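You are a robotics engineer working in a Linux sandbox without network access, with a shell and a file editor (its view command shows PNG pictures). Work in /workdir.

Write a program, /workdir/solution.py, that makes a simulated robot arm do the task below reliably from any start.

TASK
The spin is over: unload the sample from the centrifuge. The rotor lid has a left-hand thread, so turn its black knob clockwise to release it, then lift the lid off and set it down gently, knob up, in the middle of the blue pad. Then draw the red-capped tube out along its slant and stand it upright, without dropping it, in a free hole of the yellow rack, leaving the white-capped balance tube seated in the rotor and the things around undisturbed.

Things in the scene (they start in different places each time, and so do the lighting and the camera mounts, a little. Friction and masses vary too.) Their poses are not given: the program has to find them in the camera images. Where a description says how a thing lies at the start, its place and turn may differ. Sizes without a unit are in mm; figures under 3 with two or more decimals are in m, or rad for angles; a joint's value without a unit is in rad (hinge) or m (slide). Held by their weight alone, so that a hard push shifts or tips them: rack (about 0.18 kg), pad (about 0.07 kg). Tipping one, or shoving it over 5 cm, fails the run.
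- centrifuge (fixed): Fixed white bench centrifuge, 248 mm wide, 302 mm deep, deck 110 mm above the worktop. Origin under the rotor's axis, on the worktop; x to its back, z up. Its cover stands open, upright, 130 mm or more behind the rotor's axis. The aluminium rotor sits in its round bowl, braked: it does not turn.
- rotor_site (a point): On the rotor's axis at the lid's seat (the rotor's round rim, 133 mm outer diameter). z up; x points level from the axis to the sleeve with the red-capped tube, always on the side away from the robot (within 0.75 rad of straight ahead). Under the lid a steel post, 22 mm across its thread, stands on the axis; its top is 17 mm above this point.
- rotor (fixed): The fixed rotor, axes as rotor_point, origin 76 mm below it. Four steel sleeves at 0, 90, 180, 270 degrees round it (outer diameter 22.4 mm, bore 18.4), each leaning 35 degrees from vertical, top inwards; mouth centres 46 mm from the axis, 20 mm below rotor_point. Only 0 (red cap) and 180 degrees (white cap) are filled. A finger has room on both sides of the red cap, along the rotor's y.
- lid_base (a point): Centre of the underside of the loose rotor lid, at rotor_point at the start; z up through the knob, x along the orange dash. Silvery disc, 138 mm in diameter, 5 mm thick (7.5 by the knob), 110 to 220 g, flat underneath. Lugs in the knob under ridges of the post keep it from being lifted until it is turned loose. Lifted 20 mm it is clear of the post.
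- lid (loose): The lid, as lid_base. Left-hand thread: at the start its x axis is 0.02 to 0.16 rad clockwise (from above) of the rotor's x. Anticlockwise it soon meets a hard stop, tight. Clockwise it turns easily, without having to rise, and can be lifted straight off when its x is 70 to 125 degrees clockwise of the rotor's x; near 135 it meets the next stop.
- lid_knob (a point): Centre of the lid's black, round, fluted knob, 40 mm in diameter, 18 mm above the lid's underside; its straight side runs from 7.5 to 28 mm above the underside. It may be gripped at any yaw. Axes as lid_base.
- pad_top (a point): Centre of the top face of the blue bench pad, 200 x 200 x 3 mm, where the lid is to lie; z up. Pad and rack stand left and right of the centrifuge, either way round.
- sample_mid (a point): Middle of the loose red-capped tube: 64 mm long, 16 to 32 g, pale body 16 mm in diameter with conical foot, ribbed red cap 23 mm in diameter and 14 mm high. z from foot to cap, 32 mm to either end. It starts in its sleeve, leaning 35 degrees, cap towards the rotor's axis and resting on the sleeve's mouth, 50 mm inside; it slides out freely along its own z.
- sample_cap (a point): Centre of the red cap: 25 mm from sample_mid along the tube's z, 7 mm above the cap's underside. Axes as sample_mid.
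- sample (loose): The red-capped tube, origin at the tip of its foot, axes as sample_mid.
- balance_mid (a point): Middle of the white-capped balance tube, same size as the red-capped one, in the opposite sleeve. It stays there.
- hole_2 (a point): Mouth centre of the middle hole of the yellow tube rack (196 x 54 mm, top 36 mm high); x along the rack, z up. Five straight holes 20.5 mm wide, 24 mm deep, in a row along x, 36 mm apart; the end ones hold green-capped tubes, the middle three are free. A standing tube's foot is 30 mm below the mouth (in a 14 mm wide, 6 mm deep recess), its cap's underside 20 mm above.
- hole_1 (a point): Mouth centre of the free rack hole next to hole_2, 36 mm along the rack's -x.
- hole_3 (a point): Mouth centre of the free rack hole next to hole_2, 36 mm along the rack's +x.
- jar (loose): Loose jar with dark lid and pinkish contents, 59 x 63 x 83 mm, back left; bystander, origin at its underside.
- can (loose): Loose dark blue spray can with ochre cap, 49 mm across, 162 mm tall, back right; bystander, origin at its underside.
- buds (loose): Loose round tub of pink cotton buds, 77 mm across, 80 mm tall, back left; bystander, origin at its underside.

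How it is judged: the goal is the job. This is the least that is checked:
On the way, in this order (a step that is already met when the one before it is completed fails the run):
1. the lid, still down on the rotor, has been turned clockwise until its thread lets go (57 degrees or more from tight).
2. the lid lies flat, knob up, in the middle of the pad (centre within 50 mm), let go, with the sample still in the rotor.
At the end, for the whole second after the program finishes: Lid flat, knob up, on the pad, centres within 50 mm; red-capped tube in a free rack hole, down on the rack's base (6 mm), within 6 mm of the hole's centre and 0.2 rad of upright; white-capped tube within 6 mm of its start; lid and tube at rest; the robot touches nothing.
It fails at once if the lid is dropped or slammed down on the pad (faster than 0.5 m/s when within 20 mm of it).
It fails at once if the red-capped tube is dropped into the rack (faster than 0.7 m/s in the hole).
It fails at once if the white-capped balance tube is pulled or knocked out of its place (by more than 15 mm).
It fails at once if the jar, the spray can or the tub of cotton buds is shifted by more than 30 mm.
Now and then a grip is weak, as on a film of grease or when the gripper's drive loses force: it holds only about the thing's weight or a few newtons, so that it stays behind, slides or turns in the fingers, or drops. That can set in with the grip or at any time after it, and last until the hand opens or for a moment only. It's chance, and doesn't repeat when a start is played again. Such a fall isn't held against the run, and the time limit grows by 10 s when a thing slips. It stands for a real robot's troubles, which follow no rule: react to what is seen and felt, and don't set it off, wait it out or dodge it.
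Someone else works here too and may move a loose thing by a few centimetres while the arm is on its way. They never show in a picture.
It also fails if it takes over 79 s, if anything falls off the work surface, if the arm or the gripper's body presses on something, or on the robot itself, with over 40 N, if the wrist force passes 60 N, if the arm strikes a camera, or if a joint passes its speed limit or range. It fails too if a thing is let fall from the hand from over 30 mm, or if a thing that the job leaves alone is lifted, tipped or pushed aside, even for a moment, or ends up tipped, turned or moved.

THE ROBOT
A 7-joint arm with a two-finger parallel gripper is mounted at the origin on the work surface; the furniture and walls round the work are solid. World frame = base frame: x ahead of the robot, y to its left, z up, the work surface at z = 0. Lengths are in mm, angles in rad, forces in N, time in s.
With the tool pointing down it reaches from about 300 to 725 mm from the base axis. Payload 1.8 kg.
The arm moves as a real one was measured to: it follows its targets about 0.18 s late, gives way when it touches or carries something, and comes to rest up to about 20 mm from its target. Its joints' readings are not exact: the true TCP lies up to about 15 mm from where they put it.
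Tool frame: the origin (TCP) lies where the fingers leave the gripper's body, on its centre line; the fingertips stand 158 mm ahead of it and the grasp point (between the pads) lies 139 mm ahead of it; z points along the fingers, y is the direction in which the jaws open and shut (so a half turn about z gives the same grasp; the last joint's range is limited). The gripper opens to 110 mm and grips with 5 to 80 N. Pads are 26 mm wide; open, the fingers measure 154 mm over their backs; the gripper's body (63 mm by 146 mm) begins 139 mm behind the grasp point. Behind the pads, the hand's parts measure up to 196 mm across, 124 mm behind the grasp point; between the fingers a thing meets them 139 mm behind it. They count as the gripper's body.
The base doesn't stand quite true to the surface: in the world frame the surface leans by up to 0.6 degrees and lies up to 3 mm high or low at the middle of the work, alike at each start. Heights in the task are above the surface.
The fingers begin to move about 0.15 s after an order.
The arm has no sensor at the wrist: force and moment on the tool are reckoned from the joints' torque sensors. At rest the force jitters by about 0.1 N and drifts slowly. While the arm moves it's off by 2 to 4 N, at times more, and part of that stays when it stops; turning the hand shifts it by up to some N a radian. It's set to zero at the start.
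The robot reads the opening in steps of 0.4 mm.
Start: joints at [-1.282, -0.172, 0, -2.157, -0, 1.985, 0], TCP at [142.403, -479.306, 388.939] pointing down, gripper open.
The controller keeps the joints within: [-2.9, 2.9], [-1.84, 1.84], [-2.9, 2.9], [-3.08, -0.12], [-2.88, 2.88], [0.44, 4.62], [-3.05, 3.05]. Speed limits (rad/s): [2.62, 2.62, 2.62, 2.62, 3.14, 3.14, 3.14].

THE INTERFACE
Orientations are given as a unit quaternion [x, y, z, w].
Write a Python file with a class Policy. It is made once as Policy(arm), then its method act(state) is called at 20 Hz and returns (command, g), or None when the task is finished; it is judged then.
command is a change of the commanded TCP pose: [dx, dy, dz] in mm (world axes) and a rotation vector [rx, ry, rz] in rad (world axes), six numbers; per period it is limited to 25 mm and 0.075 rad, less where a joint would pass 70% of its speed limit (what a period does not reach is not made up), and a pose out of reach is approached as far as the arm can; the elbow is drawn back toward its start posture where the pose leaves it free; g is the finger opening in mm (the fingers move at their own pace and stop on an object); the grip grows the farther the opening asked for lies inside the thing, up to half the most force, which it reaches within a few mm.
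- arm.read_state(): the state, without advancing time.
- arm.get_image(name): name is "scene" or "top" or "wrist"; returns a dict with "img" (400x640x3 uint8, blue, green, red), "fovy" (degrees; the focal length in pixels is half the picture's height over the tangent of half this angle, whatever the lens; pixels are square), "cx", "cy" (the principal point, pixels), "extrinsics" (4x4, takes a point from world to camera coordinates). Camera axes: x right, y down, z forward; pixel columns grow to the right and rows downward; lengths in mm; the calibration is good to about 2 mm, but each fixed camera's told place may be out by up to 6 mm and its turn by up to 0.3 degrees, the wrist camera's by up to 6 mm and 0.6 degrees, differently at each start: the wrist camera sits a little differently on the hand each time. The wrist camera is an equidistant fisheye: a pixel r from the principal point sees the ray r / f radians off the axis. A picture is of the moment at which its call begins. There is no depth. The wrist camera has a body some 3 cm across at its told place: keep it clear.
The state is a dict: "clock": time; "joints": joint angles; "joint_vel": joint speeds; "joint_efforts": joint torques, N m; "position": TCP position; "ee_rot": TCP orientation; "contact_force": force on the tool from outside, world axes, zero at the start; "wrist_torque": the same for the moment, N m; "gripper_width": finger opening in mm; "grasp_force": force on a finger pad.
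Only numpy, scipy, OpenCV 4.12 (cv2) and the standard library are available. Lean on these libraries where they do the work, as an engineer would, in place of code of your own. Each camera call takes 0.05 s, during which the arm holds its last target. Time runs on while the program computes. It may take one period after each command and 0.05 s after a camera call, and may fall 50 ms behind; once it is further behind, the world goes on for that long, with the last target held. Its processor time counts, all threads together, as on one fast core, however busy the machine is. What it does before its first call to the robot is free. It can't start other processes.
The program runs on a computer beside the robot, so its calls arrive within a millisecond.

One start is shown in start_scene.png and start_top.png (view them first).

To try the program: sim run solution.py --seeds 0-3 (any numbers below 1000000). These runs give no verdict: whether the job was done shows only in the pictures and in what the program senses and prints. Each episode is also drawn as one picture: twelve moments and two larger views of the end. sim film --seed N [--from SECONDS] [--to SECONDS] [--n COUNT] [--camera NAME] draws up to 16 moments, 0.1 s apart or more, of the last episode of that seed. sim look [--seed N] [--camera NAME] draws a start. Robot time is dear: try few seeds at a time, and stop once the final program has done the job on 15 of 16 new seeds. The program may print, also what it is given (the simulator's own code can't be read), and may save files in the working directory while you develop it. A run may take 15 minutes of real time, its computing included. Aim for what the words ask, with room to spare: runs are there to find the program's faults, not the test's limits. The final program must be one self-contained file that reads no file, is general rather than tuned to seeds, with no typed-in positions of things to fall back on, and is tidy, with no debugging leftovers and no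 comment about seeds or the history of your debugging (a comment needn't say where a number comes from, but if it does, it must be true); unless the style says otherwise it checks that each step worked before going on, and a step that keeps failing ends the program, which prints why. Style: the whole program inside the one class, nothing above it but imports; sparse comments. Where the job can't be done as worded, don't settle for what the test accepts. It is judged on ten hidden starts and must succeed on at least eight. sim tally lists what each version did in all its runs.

```bash
cd /workdir; ls -la; sim --help; sim run --help; sim look --help; sim film --help; nproc; python3 -c "import cv2,scipy;print(cv2.__version__,scipy.__version__)"
```

View /workdir/start_scene.png

View /workdir/start_top.png

```text
total 572
drwxr-xr-x  3 agent agent   4096 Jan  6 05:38 .
drwxr-xr-x 23 root  root    4096 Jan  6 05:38 ..
drwxr-xr-x  2 agent agent   4096 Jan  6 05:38 pics
-rw-r--r--  1 agent agent 291194 Jan  1  1970 start_scene.png
-rw-r--r--  1 agent agent 277510 Jan  1  1970 start_top.png
usage: sim [-h] {run,look,film,tally} ...

positional arguments:
  {run,look,film,tally}

options:
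  -h, --help            show this help message and exit
usage: sim run [-h] [--seeds SEEDS] [--film] program

positional arguments:
  program

options:
  -h, --help     show this help message and exit
  --seeds SEEDS
  --film
usage: sim look [-h] [--seed SEED] [--camera CAMERA]

options:
  -h, --help       show this help message and exit
  --seed SEED
  --camera CAMERA
usage: sim film [-h] [--seed SEED] [--from START] [--to STOP] [--n N]
                [--camera CAMERA]

options:
  -h, --help       show this help message and exit
  --seed SEED
  --from START
  --to STOP
  --n N
  --camera CAMERA
4
4.12.0 1.16.1
```

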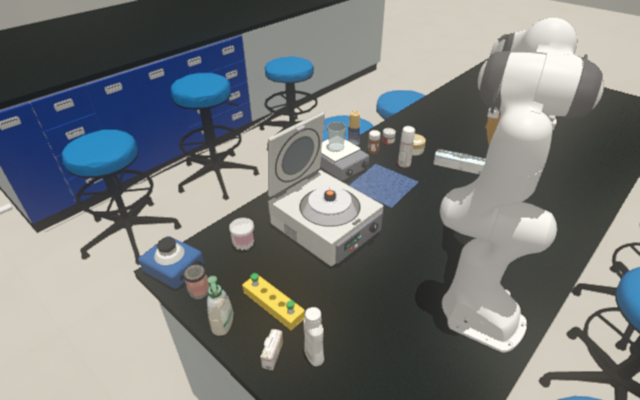

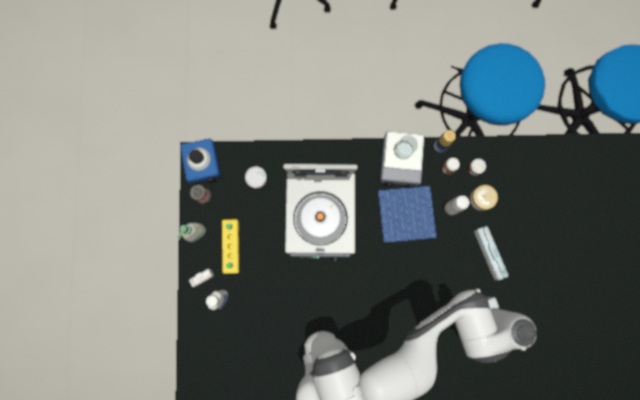

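```bash
cd /workdir; mkdir -p d; cat > p0.py <<'E'
import numpy as np, cv2, pickle, os, time
class Policy:
    def __init__(s, arm):
        s.arm=arm
    def act(s, st):
        np.set_printoptions(precision=4,suppress=True)
        print(st)
        d={n:s.arm.get_image(n) for n in ("scene","top","wrist")}
        for n in d: print(n,{k:v for k,v in d[n].items() if k!='img'}, np.linalg.inv(d[n]['extrinsics']))
        d['st']=st
        k=len([f for f in os.listdir('d') if f.startswith('s_')])
        pickle.dump(d,open('d/s_%d.pkl'%int(d['top']['img'].sum()),'wb'))
        return None
E
time sim run p0.py --seeds 0-1; ls d pics; sim look --seed 2 --camera top; sim look --seed 3; sim tally
```

```text
seed 0: ran (1.45 s)
  peaks (forces smoothed over 0.04 s; joint_speed as a share of its limit): {'wrist_N': 0.06, 'joint_speed': 0.0}
  printed:
    {'clock': 0.0, 'joints': array([-1.282 , -0.1616,  0.    , -2.1563,  0.    ,  1.9855,  0.    ]), 'joint_vel': array([-0.0019, -0.0014, -0.0015, -0.0018,  0.0007,  0.0028,  0.0008]), 'joint_efforts': array([ -0.143 , -28.6622,  -0.3278,  25.987 ,   0.743 ,   2.8533,
            -0.0318]), 'position': array([ 142.6237, -480.0163,  384.0922]), 'ee_rot': array([ 0.8015, -0.598 , -0.0037, -0.0028]), 'contact_force': array([0., 0., 0.]), 'wrist_torque': array([-0.0044, -0.0028, -0.0066]), 'grasp_force': 0.0, 'gripper_width': 110.376}
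    scene {'fovy': 49.03268312527356, 'cx': 323.4180670150978, 'cy': 196.42071039804947, 'extrinsics': array([[  -0.7558,   -0.6542,   -0.0272,  400.4699],
           [  -0.3954,    0.4891,   -0.7774,  294.6919],
           [   0.5219,   -0.5768,   -0.6284, 1203.2691],
           [   0.    ,    0.    ,    0.    ,    1.    ]])} [[  -0.7558   -0.3954    0.5219 -208.7813]
     [  -0.6542    0.4891   -0.5768  811.9427]
     [  -0.0272   -0.7774   -0.6284  996.1101]
     [   0.        0.        0.        1.    ]]
    top {'fovy': 42.7724965989134, 'cx': 322.3541183011962, 'cy': 201.0963993013803, 'extrinsics': array([[   0.0026,   -1.    ,   -0.0042,   22.1975],
           [  -0.9901,   -0.002 ,   -0.1405,  576.5671],
           [   0.1405,    0.0045,   -0.9901, 1887.731 ],
           [   0.    ,    0.    ,    0.    ,    1.    ]])} [[   0.0026   -0.9901    0.1405  305.4894]
     [  -1.       -0.002     0.0045   14.8952]
     [  -0.0042   -0.1405   -0.9901 1950.1039]
     [   0.        0.        0.        1.    ]]
    wrist {'fovy': 65.70646984690485, 'cx': 316.7520242674989, 'cy': 195.36071136111585, 'extrinsics': array([[ -0.9586,  -0.2848,   0.    , -11.7561],
           [ -0.2762,   0.9299,   0.243 , 451.5715],
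           [ -0.0692,   0.2329,  -0.97  , 573.9707],
           [  0.    ,   0.    ,   0.    ,   1.    ]])} [[  -0.9586   -0.2762   -0.0692  153.2082]
     [  -0.2848    0.9299    0.2329 -556.9431]
     [   0.        0.243    -0.97    447.0335]
     [   0.        0.        0.        1.    ]]
seed 1: ran (1.45 s)
  peaks (forces smoothed over 0.04 s; joint_speed as a share of its limit): {'wrist_N': 0.06, 'joint_speed': 0.0}
  printed:
    {'clock': 0.0, 'joints': array([-1.282 , -0.1616,  0.    , -2.1563,  0.    ,  1.9855, -0.    ]), 'joint_vel': array([-0.0016, -0.0007,  0.0024,  0.    ,  0.0009,  0.0013,  0.0014]), 'joint_efforts': array([ -0.1407, -28.6451,  -0.3196,  26.0074,   0.7583,   2.8599,
            -0.0321]), 'position': array([ 142.6234, -480.0173,  384.09  ]), 'ee_rot': array([ 0.8015, -0.598 , -0.0037, -0.0028]), 'contact_force': array([0., 0., 0.]), 'wrist_torque': array([ 0.0065, -0.015 ,  0.0044]), 'grasp_force': 0.0, 'gripper_width': 110.376}
    scene {'fovy': 49.03268312527356, 'cx': 323.4180670150978, 'cy': 196.42071039804947, 'extrinsics': array([[  -0.7284,   -0.6851,   -0.0109,  439.4767],
           [  -0.4237,    0.4629,   -0.7786,  311.8453],
           [   0.5385,   -0.5625,   -0.6274, 1197.4977],
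           [   0.    ,    0.    ,    0.    ,    1.    ]])} [[  -0.7284   -0.4237    0.5385 -192.6184]
     [  -0.6851    0.4629   -0.5625  830.3117]
     [  -0.0109   -0.7786   -0.6274  998.9337]
     [   0.        0.        0.        1.    ]]
    top {'fovy': 42.7724965989134, 'cx': 322.3541183011962, 'cy': 201.0963993013803, 'extrinsics': array([[  -0.0192,   -0.9998,   -0.0045,   18.847 ],
           [  -0.9922,    0.0196,   -0.1231,  542.385 ],
           [   0.1232,    0.0021,   -0.9924, 1893.1118],
           [   0.    ,    0.    ,    0.    ,    1.    ]])} [[  -0.0192   -0.9922    0.1232  305.2792]
     [  -0.9998    0.0196    0.0021    4.2306]
     [  -0.0045   -0.1231   -0.9924 1945.5579]
     [   0.        0.        0.        1.    ]]
    wrist {'fovy': 65.70646984690485, 'cx': 316.7520242674989, 'cy': 195.36071136111585, 'extrinsics': array([[ -0.9586,  -0.2848,   0.    , -11.7571],
           [ -0.2762,   0.9299,   0.243 , 451.5699],
           [ -0.0692,   0.2329,  -0.97  , 573.9763],
           [  0.    ,   0.    ,   0.    ,   1.    ]])} [[  -0.9586   -0.2762   -0.0692  153.2071]
     [  -0.2848    0.9299    0.2329 -556.9433]
     [   0.        0.243    -0.97    447.0393]
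     [   0.        0.        0.        1.    ]]
2 run
d:
s_94849111.pkl
s_96275632.pkl

pics:
picture: /workdir/pics/look_1.png
picture: /workdir/pics/look_2.png
version 1, p0.py: 2 runs, on seeds 0-1; peak wrist force 0 N, highest fall 0 mm, largest shift of a thing to be left alone 0 mm
The program as it stands hasn't run.

real	0m18.180s
user	0m0.049s
sys	0m0.024s
```

View /workdir/pics/look_1.png

View /workdir/pics/look_2.png

```bash
cd /workdir; for s in 4 5 6 7 8 9 10 11 12 13 14 15; do sim look --seed $s --camera top; done; python3 -c "
import cv2,numpy as np,pickle,glob
ims=[cv2.imread('pics/look_%d.png'%i) for i in range(3,15)]
print(ims[0].shape)
ims=[cv2.resize(i[100:340,140:540],None,fx=1.5,fy=1.5,interpolation=cv2.INTER_CUBIC) for i in ims]
cv2.imwrite('m.png',np.vstack([np.hstack(ims[i:i+3]) for i in range(0,12,3)]))
d=pickle.load(open(glob.glob('d/s_*')[0],'rb'));cv2.imwrite('w.png',d['wrist']['img'])
"
```

View /workdir/m.png

View /workdir/w.png

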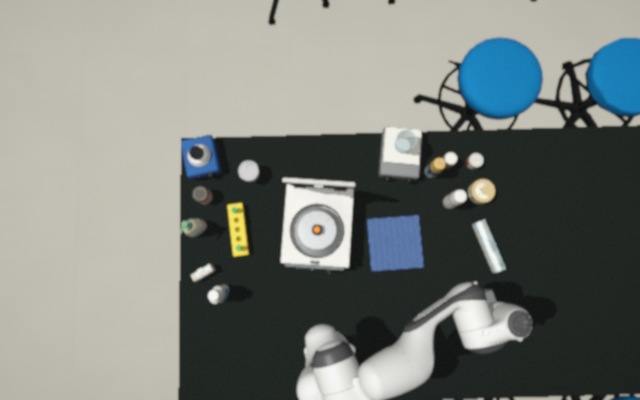

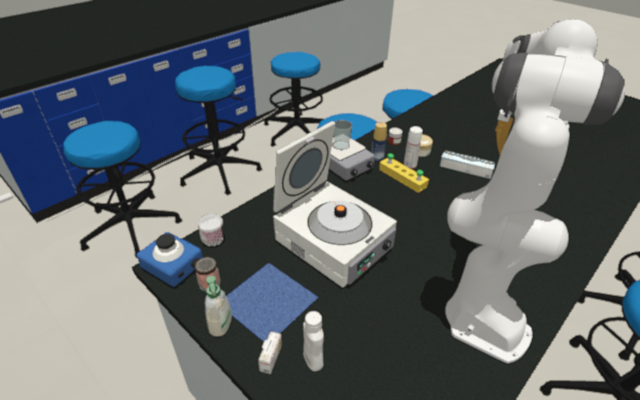

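```text
picture: /workdir/pics/look_3.png
picture: /workdir/pics/look_4.png
picture: /workdir/pics/look_5.png
picture: /workdir/pics/look_6.png
picture: /workdir/pics/look_7.png
picture: /workdir/pics/look_8.png
picture: /workdir/pics/look_9.png
picture: /workdir/pics/look_10.png
picture: /workdir/pics/look_11.png
picture: /workdir/pics/look_12.png
picture: /workdir/pics/look_13.png
picture: /workdir/pics/look_14.png
(400, 640, 3)
```

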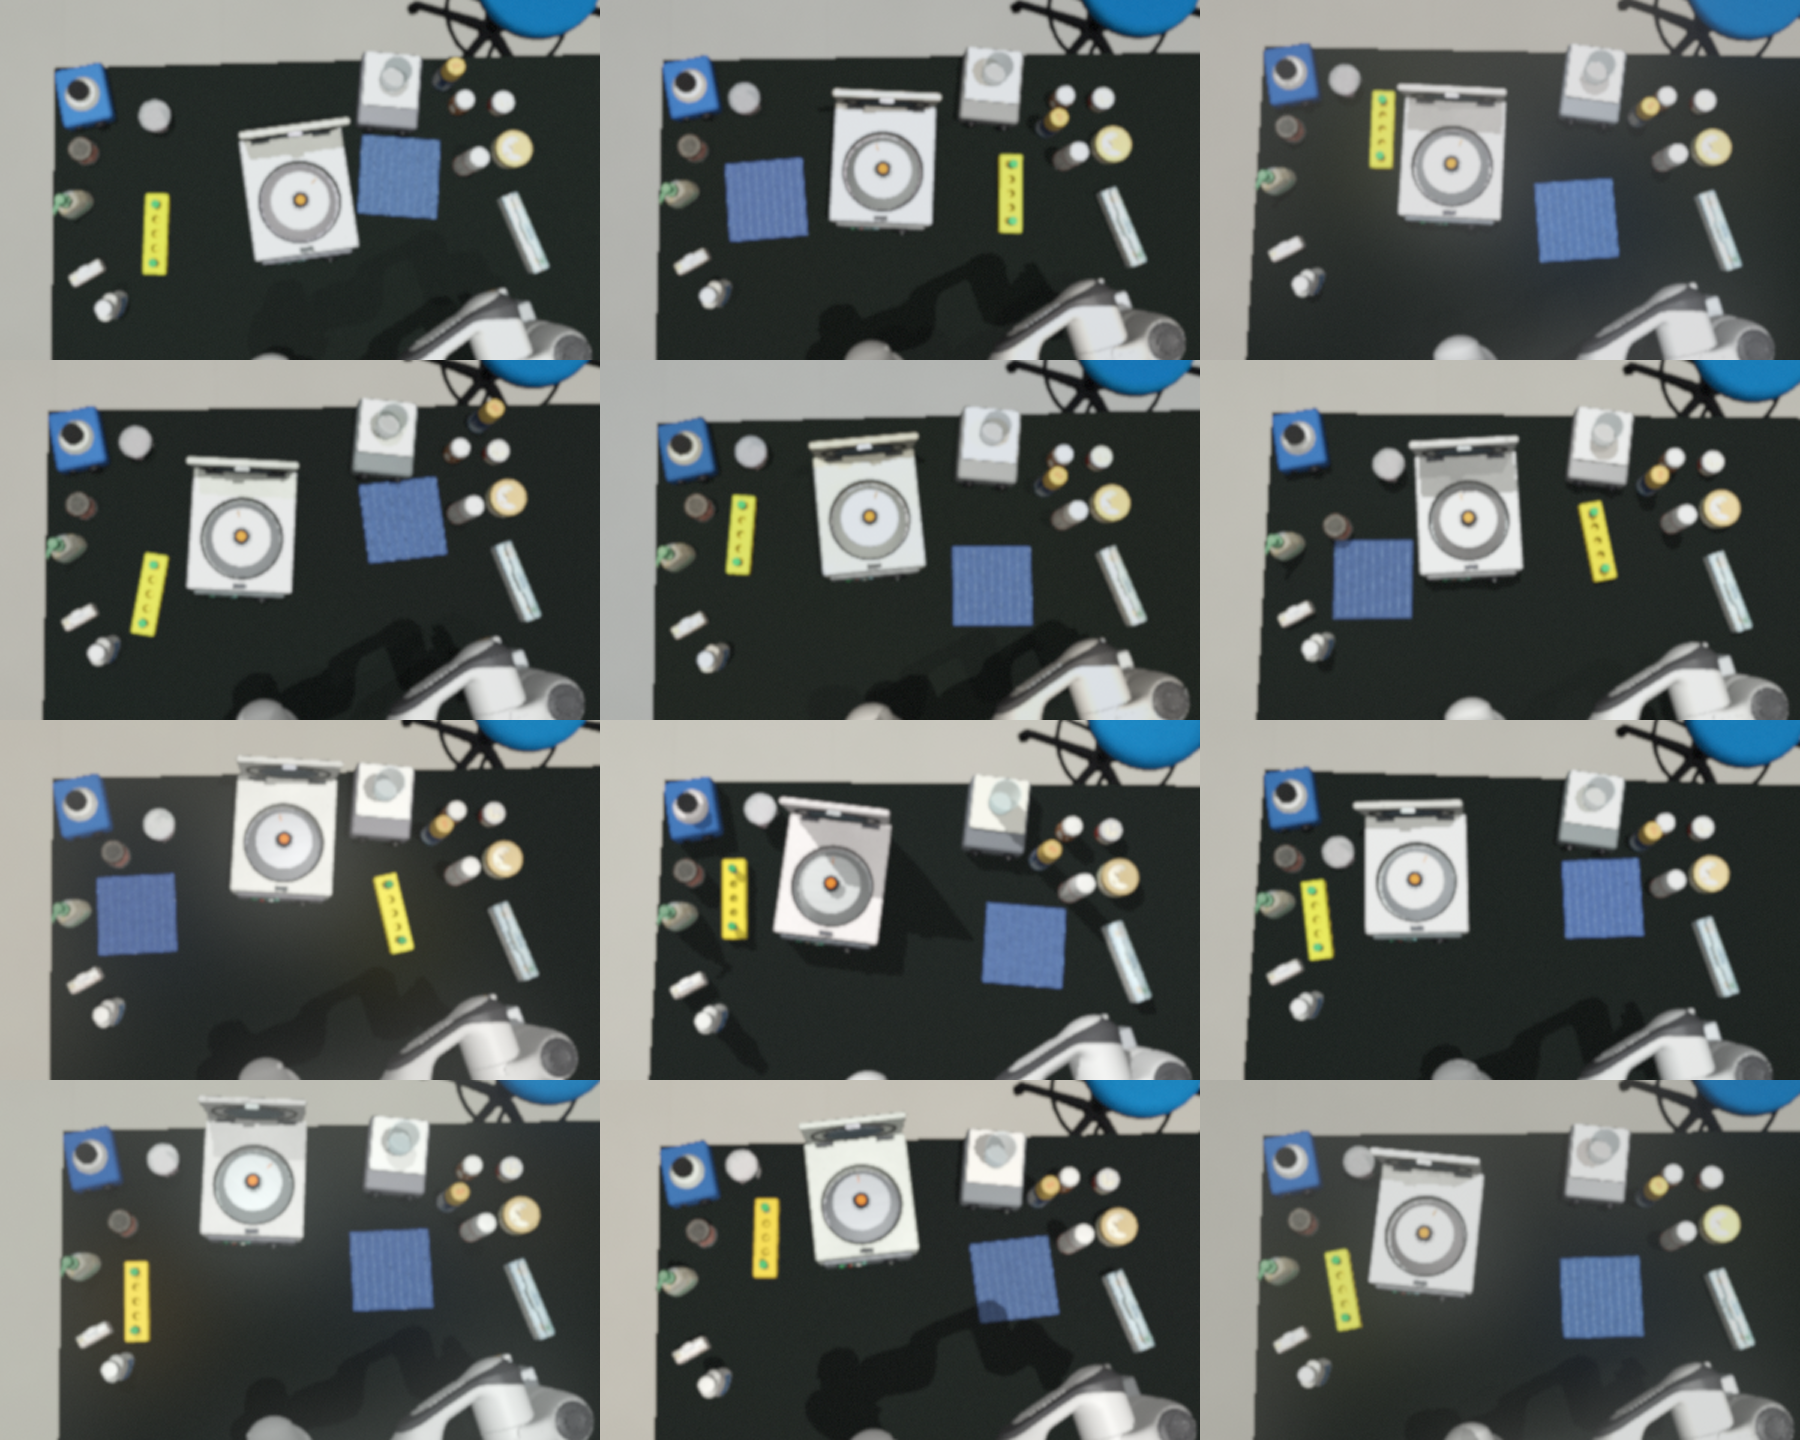

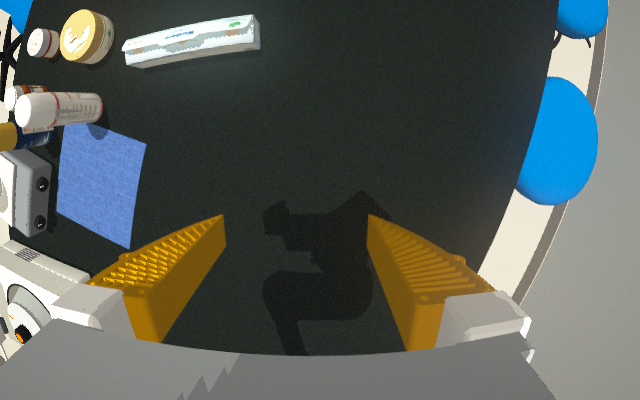

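```bash
cd /workdir; cat > a.py <<'E'
import cv2,numpy as np,pickle,glob
from scipy.spatial.transform import Rotation as Ro
np.set_printoptions(precision=3,suppress=True)
for f in glob.glob('d/s_*'):
    d=pickle.load(open(f,'rb'))
    st=d['st'];T=np.eye(4);T[:3,:3]=Ro.from_quat(st['ee_rot']).as_matrix();T[:3,3]=st['position']
    print(np.linalg.inv(T)@np.linalg.inv(d['wrist']['extrinsics']))
    for n in ('top','scene'):
        c=d[n];h=cv2.cvtColor(c['img'],cv2.COLOR_BGR2HSV)
        m=cv2.inRange(h,(4,110,130),(22,255,255))
        k,l,s,ce=cv2.connectedComponentsWithStats(m)
        X=np.linalg.inv(c['extrinsics']);F=200/np.tan(np.radians(c['fovy']/2))
        for i in range(1,k):
            if s[i,4]>8:
                r=X[:3,:3]@[(ce[i][0]-c['cx'])/F,(ce[i][1]-c['cy'])/F,1]
                print(n,s[i],np.median(h[l==i],0),[X[:3,3]+r*(z-X[2,3])/r[2] for z in (130,160)])
ims=[pickle.load(open(f,'rb'))['wrist']['img'] for f in glob.glob('d/s_*')]
cv2.imwrite('m.png',np.vstack([cv2.resize(i[190:370,60:540],None,fx=3,fy=3,interpolation=cv2.INTER_CUBIC) for i in ims]))
for i in range(3,15):
    im=cv2.imread('pics/look_%d.png'%i);h=cv2.cvtColor(im,cv2.COLOR_BGR2HSV)
    o=[]
    for lo,hi,a,b in (((4,100,130),(24,255,255),15,90),((20,100,110),(40,255,255),500,1200),((100,70,70),(125,255,255),2000,3500)):
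        k,l,s,ce=cv2.connectedComponentsWithStats(cv2.inRange(h,lo,hi))
        o.append([(int(s[j,4]),ce[j].round().tolist(),np.median(h[l==j],0).tolist()) for j in range(1,k) if a<s[j,4]<b])
    print(o)
E
python3 a.py
```

View /workdir/m.png

```text
[[ -0.     -0.972  -0.234  76.168]
 [  1.     -0.      0.     11.764]
 [ -0.     -0.234   0.972 -63.658]
 [  0.      0.      0.      1.   ]]
top [432 156  14  13 103] [ 21. 117. 197.] [array([ 662.694, -411.138,  130.   ]), array([ 656.788, -404.275,  160.   ])]
top [324 170   8   8  48] [ 14.  176.  205.5] [array([631.486, -12.714, 130.   ]), array([626.096, -12.434, 160.   ])]
scene [501 113  17  37 305] [ 19. 167. 149.] [array([ 314.037, -740.382,  130.   ]), array([ 296.544, -686.154,  160.   ])]
scene [378 123  13  18 160] [ 21. 137. 170.] [array([ 650.85, -390.8 ,  130.  ]), array([ 621.729, -348.641,  160.   ])]
scene [426 144   8   3  10] [ 20.  110.5 163. ] [array([ 472.491, -432.048,  130.   ]), array([ 449.528, -388.465,  160.   ])]
scene [317 168   7   5  29] [ 13. 177. 229.] [array([659.706, -44.927, 130.   ]), array([630.279, -14.71 , 160.   ])]
[[ -0.     -0.972  -0.234  76.169]
 [  1.     -0.      0.     11.764]
 [ -0.     -0.234   0.972 -63.65 ]
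 [  0.      0.      0.      1.   ]]
top [438 166  15  15  74] [ 22.  127.5 151.5] [array([ 660.419, -413.049,  130.   ]), array([ 654.569, -405.996,  160.   ])]
top [444 171   6   4  16] [ 17.  113.5 222. ] [array([ 670.158, -427.287,  130.   ]), array([ 664.147, -419.998,  160.   ])]
top [322 210   8   7  46] [ 14. 165. 211.] [array([520.973,  10.81 , 130.   ]), array([517.421,  10.877, 160.   ])]
scene [364 123  11  15 134] [ 21. 119. 154.] [array([ 638.071, -397.559,  130.   ]), array([ 608.738, -355.664,  160.   ])]
scene [322 187   8   5  32] [ 13.  158.5 220. ] [array([530.796, -16.728, 130.   ]), array([505.179,  11.975, 160.   ])]
[[(56, [443.0, 145.0], [23.0, 112.5, 176.0]), (42, [340.0, 233.0], [19.0, 149.5, 191.0])], [(884, [243.0, 255.0], [31.0, 153.0, 219.0])], [(3489, [616.0, 84.0], [102.0, 222.0, 177.0]), (2967, [405.0, 217.0], [108.0, 111.0, 173.0])]]
[[(86, [446.0, 177.0], [23.0, 110.0, 189.0]), (41, [328.0, 212.0], [18.0, 146.0, 190.0])], [(802, [413.0, 229.0], [31.0, 139.0, 214.0])], [(3395, [616.0, 84.0], [102.0, 224.0, 174.0]), (2894, [250.0, 233.0], [110.0, 110.0, 170.0])]]
[[(28, [440.0, 173.0], [22.5, 105.0, 164.5]), (35, [307.0, 208.0], [20.0, 126.0, 197.0])], [(828, [261.0, 186.0], [30.0, 130.0, 211.5])], [(3008, [619.0, 91.0], [102.0, 217.0, 172.0]), (3018, [390.0, 246.0], [109.0, 116.0, 178.0])]]
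[[(44, [300.0, 217.0], [19.0, 151.5, 199.0])], [(898, [239.0, 256.0], [30.0, 146.0, 221.0])], [(2920, [408.0, 206.0], [109.0, 115.0, 167.0])]]
[[(41, [319.0, 204.0], [20.0, 153.0, 190.0])], [(842, [234.0, 216.0], [31.0, 143.0, 214.5])], [(2963, [401.0, 250.0], [109.0, 110.0, 166.0])]]
[[(45, [318.0, 205.0], [20.0, 134.0, 196.0])], [(847, [405.0, 220.0], [28.0, 154.0, 218.0])], [(2674, [621.0, 91.0], [101.0, 221.0, 179.0]), (2884, [255.0, 246.0], [109.0, 111.0, 163.0])]]
[[(41, [329.0, 179.0], [12.0, 142.0, 207.0])], [(894, [402.0, 228.0], [28.0, 142.0, 231.0])], [(2908, [231.0, 229.0], [110.0, 107.0, 162.0])]]
[[(48, [293.0, 208.0], [14.0, 179.5, 199.5])], [(888, [229.0, 219.0], [27.0, 166.0, 223.0])], [(2885, [620.0, 95.0], [101.0, 218.0, 190.0]), (3055, [422.0, 250.0], [109.0, 112.0, 174.0])]]
[[(46, [283.0, 206.0], [17.0, 152.5, 192.0])], [(866, [218.0, 233.0], [30.0, 155.0, 222.0])], [(3139, [618.0, 97.0], [101.0, 221.0, 178.0]), (2889, [408.0, 218.0], [109.0, 118.0, 176.0])]]
[[(40, [308.0, 167.0], [13.5, 138.5, 218.5]), (17, [239.0, 249.0], [24.0, 160.0, 137.0])], [(944, [231.0, 247.0], [26.0, 148.0, 233.0])], [(2843, [620.0, 75.0], [102.0, 201.0, 178.0]), (3022, [400.0, 226.0], [109.0, 109.0, 165.0])]]
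[[(50, [314.0, 179.0], [14.0, 171.0, 198.0]), (16, [252.0, 178.0], [23.0, 167.0, 134.0]), (16, [242.0, 208.0], [24.0, 165.0, 154.5]), (16, [258.0, 212.0], [24.0, 174.0, 152.0]), (19, [251.0, 231.0], [24.0, 172.0, 184.0])], [(902, [250.0, 205.0], [25.0, 165.0, 230.0])], [(3190, [618.0, 83.0], [101.0, 219.0, 181.0]), (2968, [416.0, 232.0], [109.0, 107.0, 163.0])]]
[[(18, [442.0, 167.0], [23.0, 105.5, 166.0]), (31, [289.0, 201.0], [19.0, 124.0, 199.0])], [(879, [235.0, 240.0], [31.0, 131.0, 209.0])], [(2741, [621.0, 83.0], [102.0, 220.0, 167.0]), (3082, [407.0, 244.0], [108.0, 112.0, 168.0])]]
```

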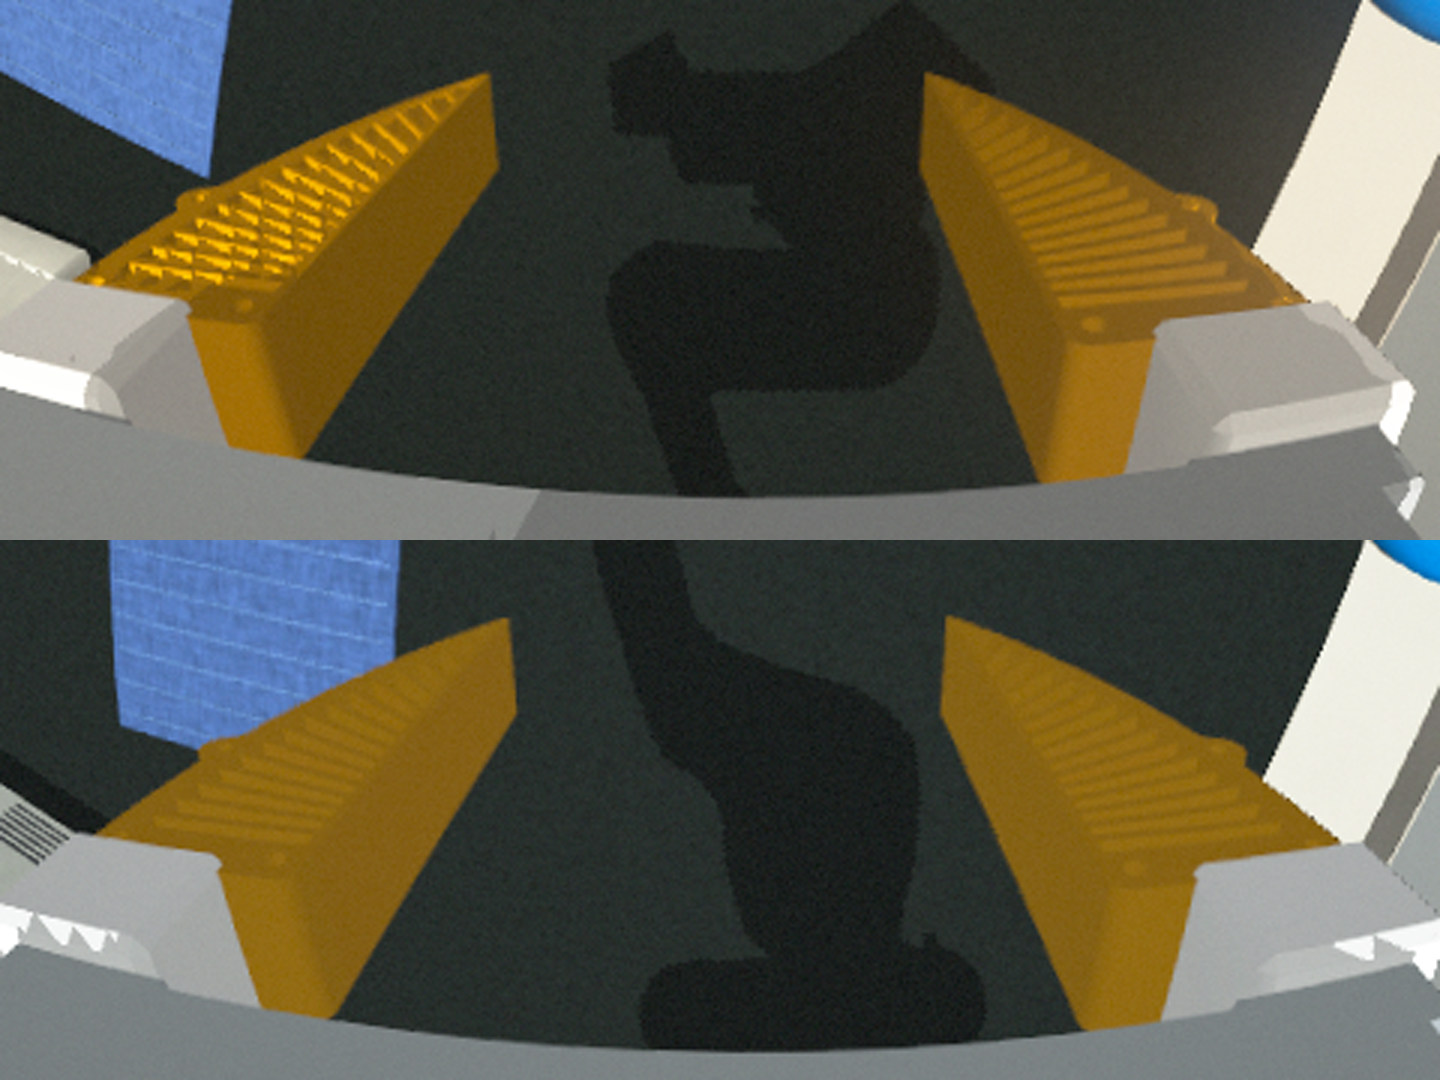

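```bash
cd /workdir; cat > p1.py <<'E'
import numpy as np, cv2, pickle, os, time
from scipy.spatial.transform import Rotation as Ro
def down(yaw,tilt=0): return Ro.from_euler('ZYX',[yaw,-tilt,np.pi])
G=np.array([0,0,139.])
class Policy:
    def __init__(s, arm):
        s.arm=arm; s.st=arm.read_state(); s.cp=s.st['position'].copy(); s.cr=Ro.from_quat(s.st['ee_rot'])
        s.rr=s.cr; s.rp=s.cp+s.cr.apply(G); s.bp=np.zeros(3); s.br=np.zeros(3); s.g=110; s.gen=s.run(); s.log=[]; s.pics=[]; s.hist=[(s.cp,s.cr)]*5
    def act(s, st):
        s.st=st
        try: next(s.gen)
        except StopIteration:
            pickle.dump((s.log,s.pics),open('d/p1.pkl','wb')); return None
        p=s.rp-s.rr.apply(G); s.hist=s.hist[1:]+[(p,s.rr)]
        p=p+s.bp; r=Ro.from_rotvec(s.br)*s.rr
        d=np.r_[p-s.cp,(r*s.cr.inv()).as_rotvec()]; s.cp=p; s.cr=r
        s.log.append(dict(st,cp=p,cr=r.as_quat(),rp=s.hist[-1][0],rr=s.rr.as_quat()))
        return d,s.g
    def move(s,p,r,T):
        p0,r0=s.rp,s.rr; w=(r*r0.inv()).as_rotvec(); n=int(T*20)
        for i in range(1,n+1):
            u=i/n;u=u*u*(3-2*u); s.rp=p0+(p-p0)*u; s.rr=Ro.from_rotvec(w*u)*r0; yield
    def wait(s,T,k=0):
        for i in range(int(T*20)):
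            p,r=s.hist[0]
            s.bp=s.bp+k*(p-s.st['position']); s.br=s.br+k*(r*Ro.from_quat(s.st['ee_rot']).inv()).as_rotvec(); yield
    def settle(s):
        yield from s.wait(.8); yield from s.wait(1.5,.12)
    def snap(s,t):
        st=s.arm.read_state()
        s.pics.append(dict(tag=t,st=st,**{n:s.arm.get_image(n) for n in('wrist','top','scene')})); return s.pics[-1]
    def blob(s,c,lo,hi,a,b,z,fish=False,off=0):
        h=cv2.cvtColor(c['img'],cv2.COLOR_BGR2HSV);k,l,S,ce=cv2.connectedComponentsWithStats(cv2.inRange(h,lo,hi))
        X=np.linalg.inv(c['extrinsics']);F=200/np.tan(np.radians(c['fovy']/2));o=[]
        for i in range(1,k):
            if a<S[i,4]<b:
                v=(ce[i]-[c['cx'],c['cy']])/F
                if fish: v*=np.tan(np.linalg.norm(v))/np.linalg.norm(v)
                r=X[:3,:3]@[*v,1]; O=X[:3,3]+off; o.append(O+r*(z-O[2])/r[2])
        return o
    def run(s):
        d=s.snap('start');Z=np.array([0,0,1.])
        m=cv2.inRange(cv2.cvtColor(d['wrist']['img'],cv2.COLOR_BGR2HSV),(12,170,70),(28,255,255));t=[]
        for x0,x1 in((190,290),(320,420)):
            y,x=np.nonzero(m[190:250,x0:x1]);t.append((x[0]+x0,y[0]+190))
        e=(np.mean(t,0)-[301.7,207.8])*.745; off=np.array([e[1]*.972,-e[0],e[1]*.234]);print(t,off)
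        k=min(s.blob(d['top'],(4,100,130),(24,255,255),20,90,160),key=lambda p:abs(p[1]))
        pad=s.blob(d['top'],(105,70,70),(125,170,255),2000,3500,3)[0]
        rack=s.blob(d['top'],(20,100,110),(40,255,255),500,1200,36)[0]
        print(k,pad,rack)
        s.g=70
        yield from s.move(k+Z*90,down(0),2.5); yield from s.settle(); d=s.snap('k90')
        for h in (40,25):
            k=min(s.blob(d['wrist'],(4,100,130),(24,255,255),100,2000,160,True,s.rr.apply(off)),key=lambda p:np.linalg.norm(p-k));print(k)
            yield from s.move(k+Z*h,down(0),1); yield from s.settle(); d=s.snap('k%d'%h)
        k=min(s.blob(d['wrist'],(4,100,130),(24,255,255),100,2000,160,True,s.rr.apply(off)),key=lambda p:np.linalg.norm(p-k));print(k)
        yield from s.move(k+Z*4,down(0),1); yield from s.settle(); d=s.snap('k4')
        s.g=25; yield from s.wait(1.2); s.snap('grip')
        yield from s.move(k+Z*4,down(-1.62),2); yield from s.wait(.8); d=s.snap('turned')
        yield from s.move(k+Z*70,down(-1.62),2); yield from s.wait(.8); d=s.snap('lifted')
        yield from s.move(np.r_[pad[:2],230],down(-.5),2)
        yield from s.move(np.r_[pad[:2],70],down(-.5),1.5); yield from s.settle(); d=s.snap('pad')
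        f=s.st['contact_force'][2]
        for i in range(60):
            s.rp=s.rp-Z; yield
            if s.st['contact_force'][2]-f>7: break
        s.g=70; yield from s.wait(.8); s.snap('let go')
        yield from s.move(np.r_[pad[:2],230],down(-.5),1.2)
        yield from s.move(k+Z*40,down(0),2); yield from s.settle(); d=s.snap('rotor')
        yield from s.move(k+Z*30,down(0,.6),2); yield from s.settle(); d=s.snap('rotor2')
        yield from s.move(np.r_[rack[:2],230],down(0),2)
        yield from s.move(np.r_[rack[:2],130],down(0),1); yield from s.settle(); d=s.snap('rack')
        for v in ([3,0,0],[0,3,0],[-3,-3,0]):
            yield from s.move(s.rp+v,down(0),.3); yield from s.settle()
E
time sim run p1.py --seeds 0; ls pics
cat > v.py <<'E'
import pickle,numpy as np,cv2
from scipy.spatial.transform import Rotation as Ro
np.set_printoptions(precision=1,suppress=True,linewidth=200)
log,pics=pickle.load(open('d/p1.pkl','rb'))
ims=[cv2.putText(p['wrist']['img'].copy(),p['tag'],(10,390),0,.7,(0,0,255),2) for p in pics[1:13]]
cv2.imwrite('m.png',np.vstack([np.hstack(ims[i:i+3]) for i in range(0,12,3)]))
for l in log[::5]:
    print('%.2f'%l['clock'],l['rp'],'err',l['position']-l['rp'],'bias',l['cp']-l['rp'],'rot',np.degrees((Ro.from_quat(l['ee_rot'])*Ro.from_quat(l['rr']).inv()).as_rotvec()),'F',l['contact_force'],'%.1f %.1f'%(l['gripper_width'],l['grasp_force']))
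E
python3 v.py
```

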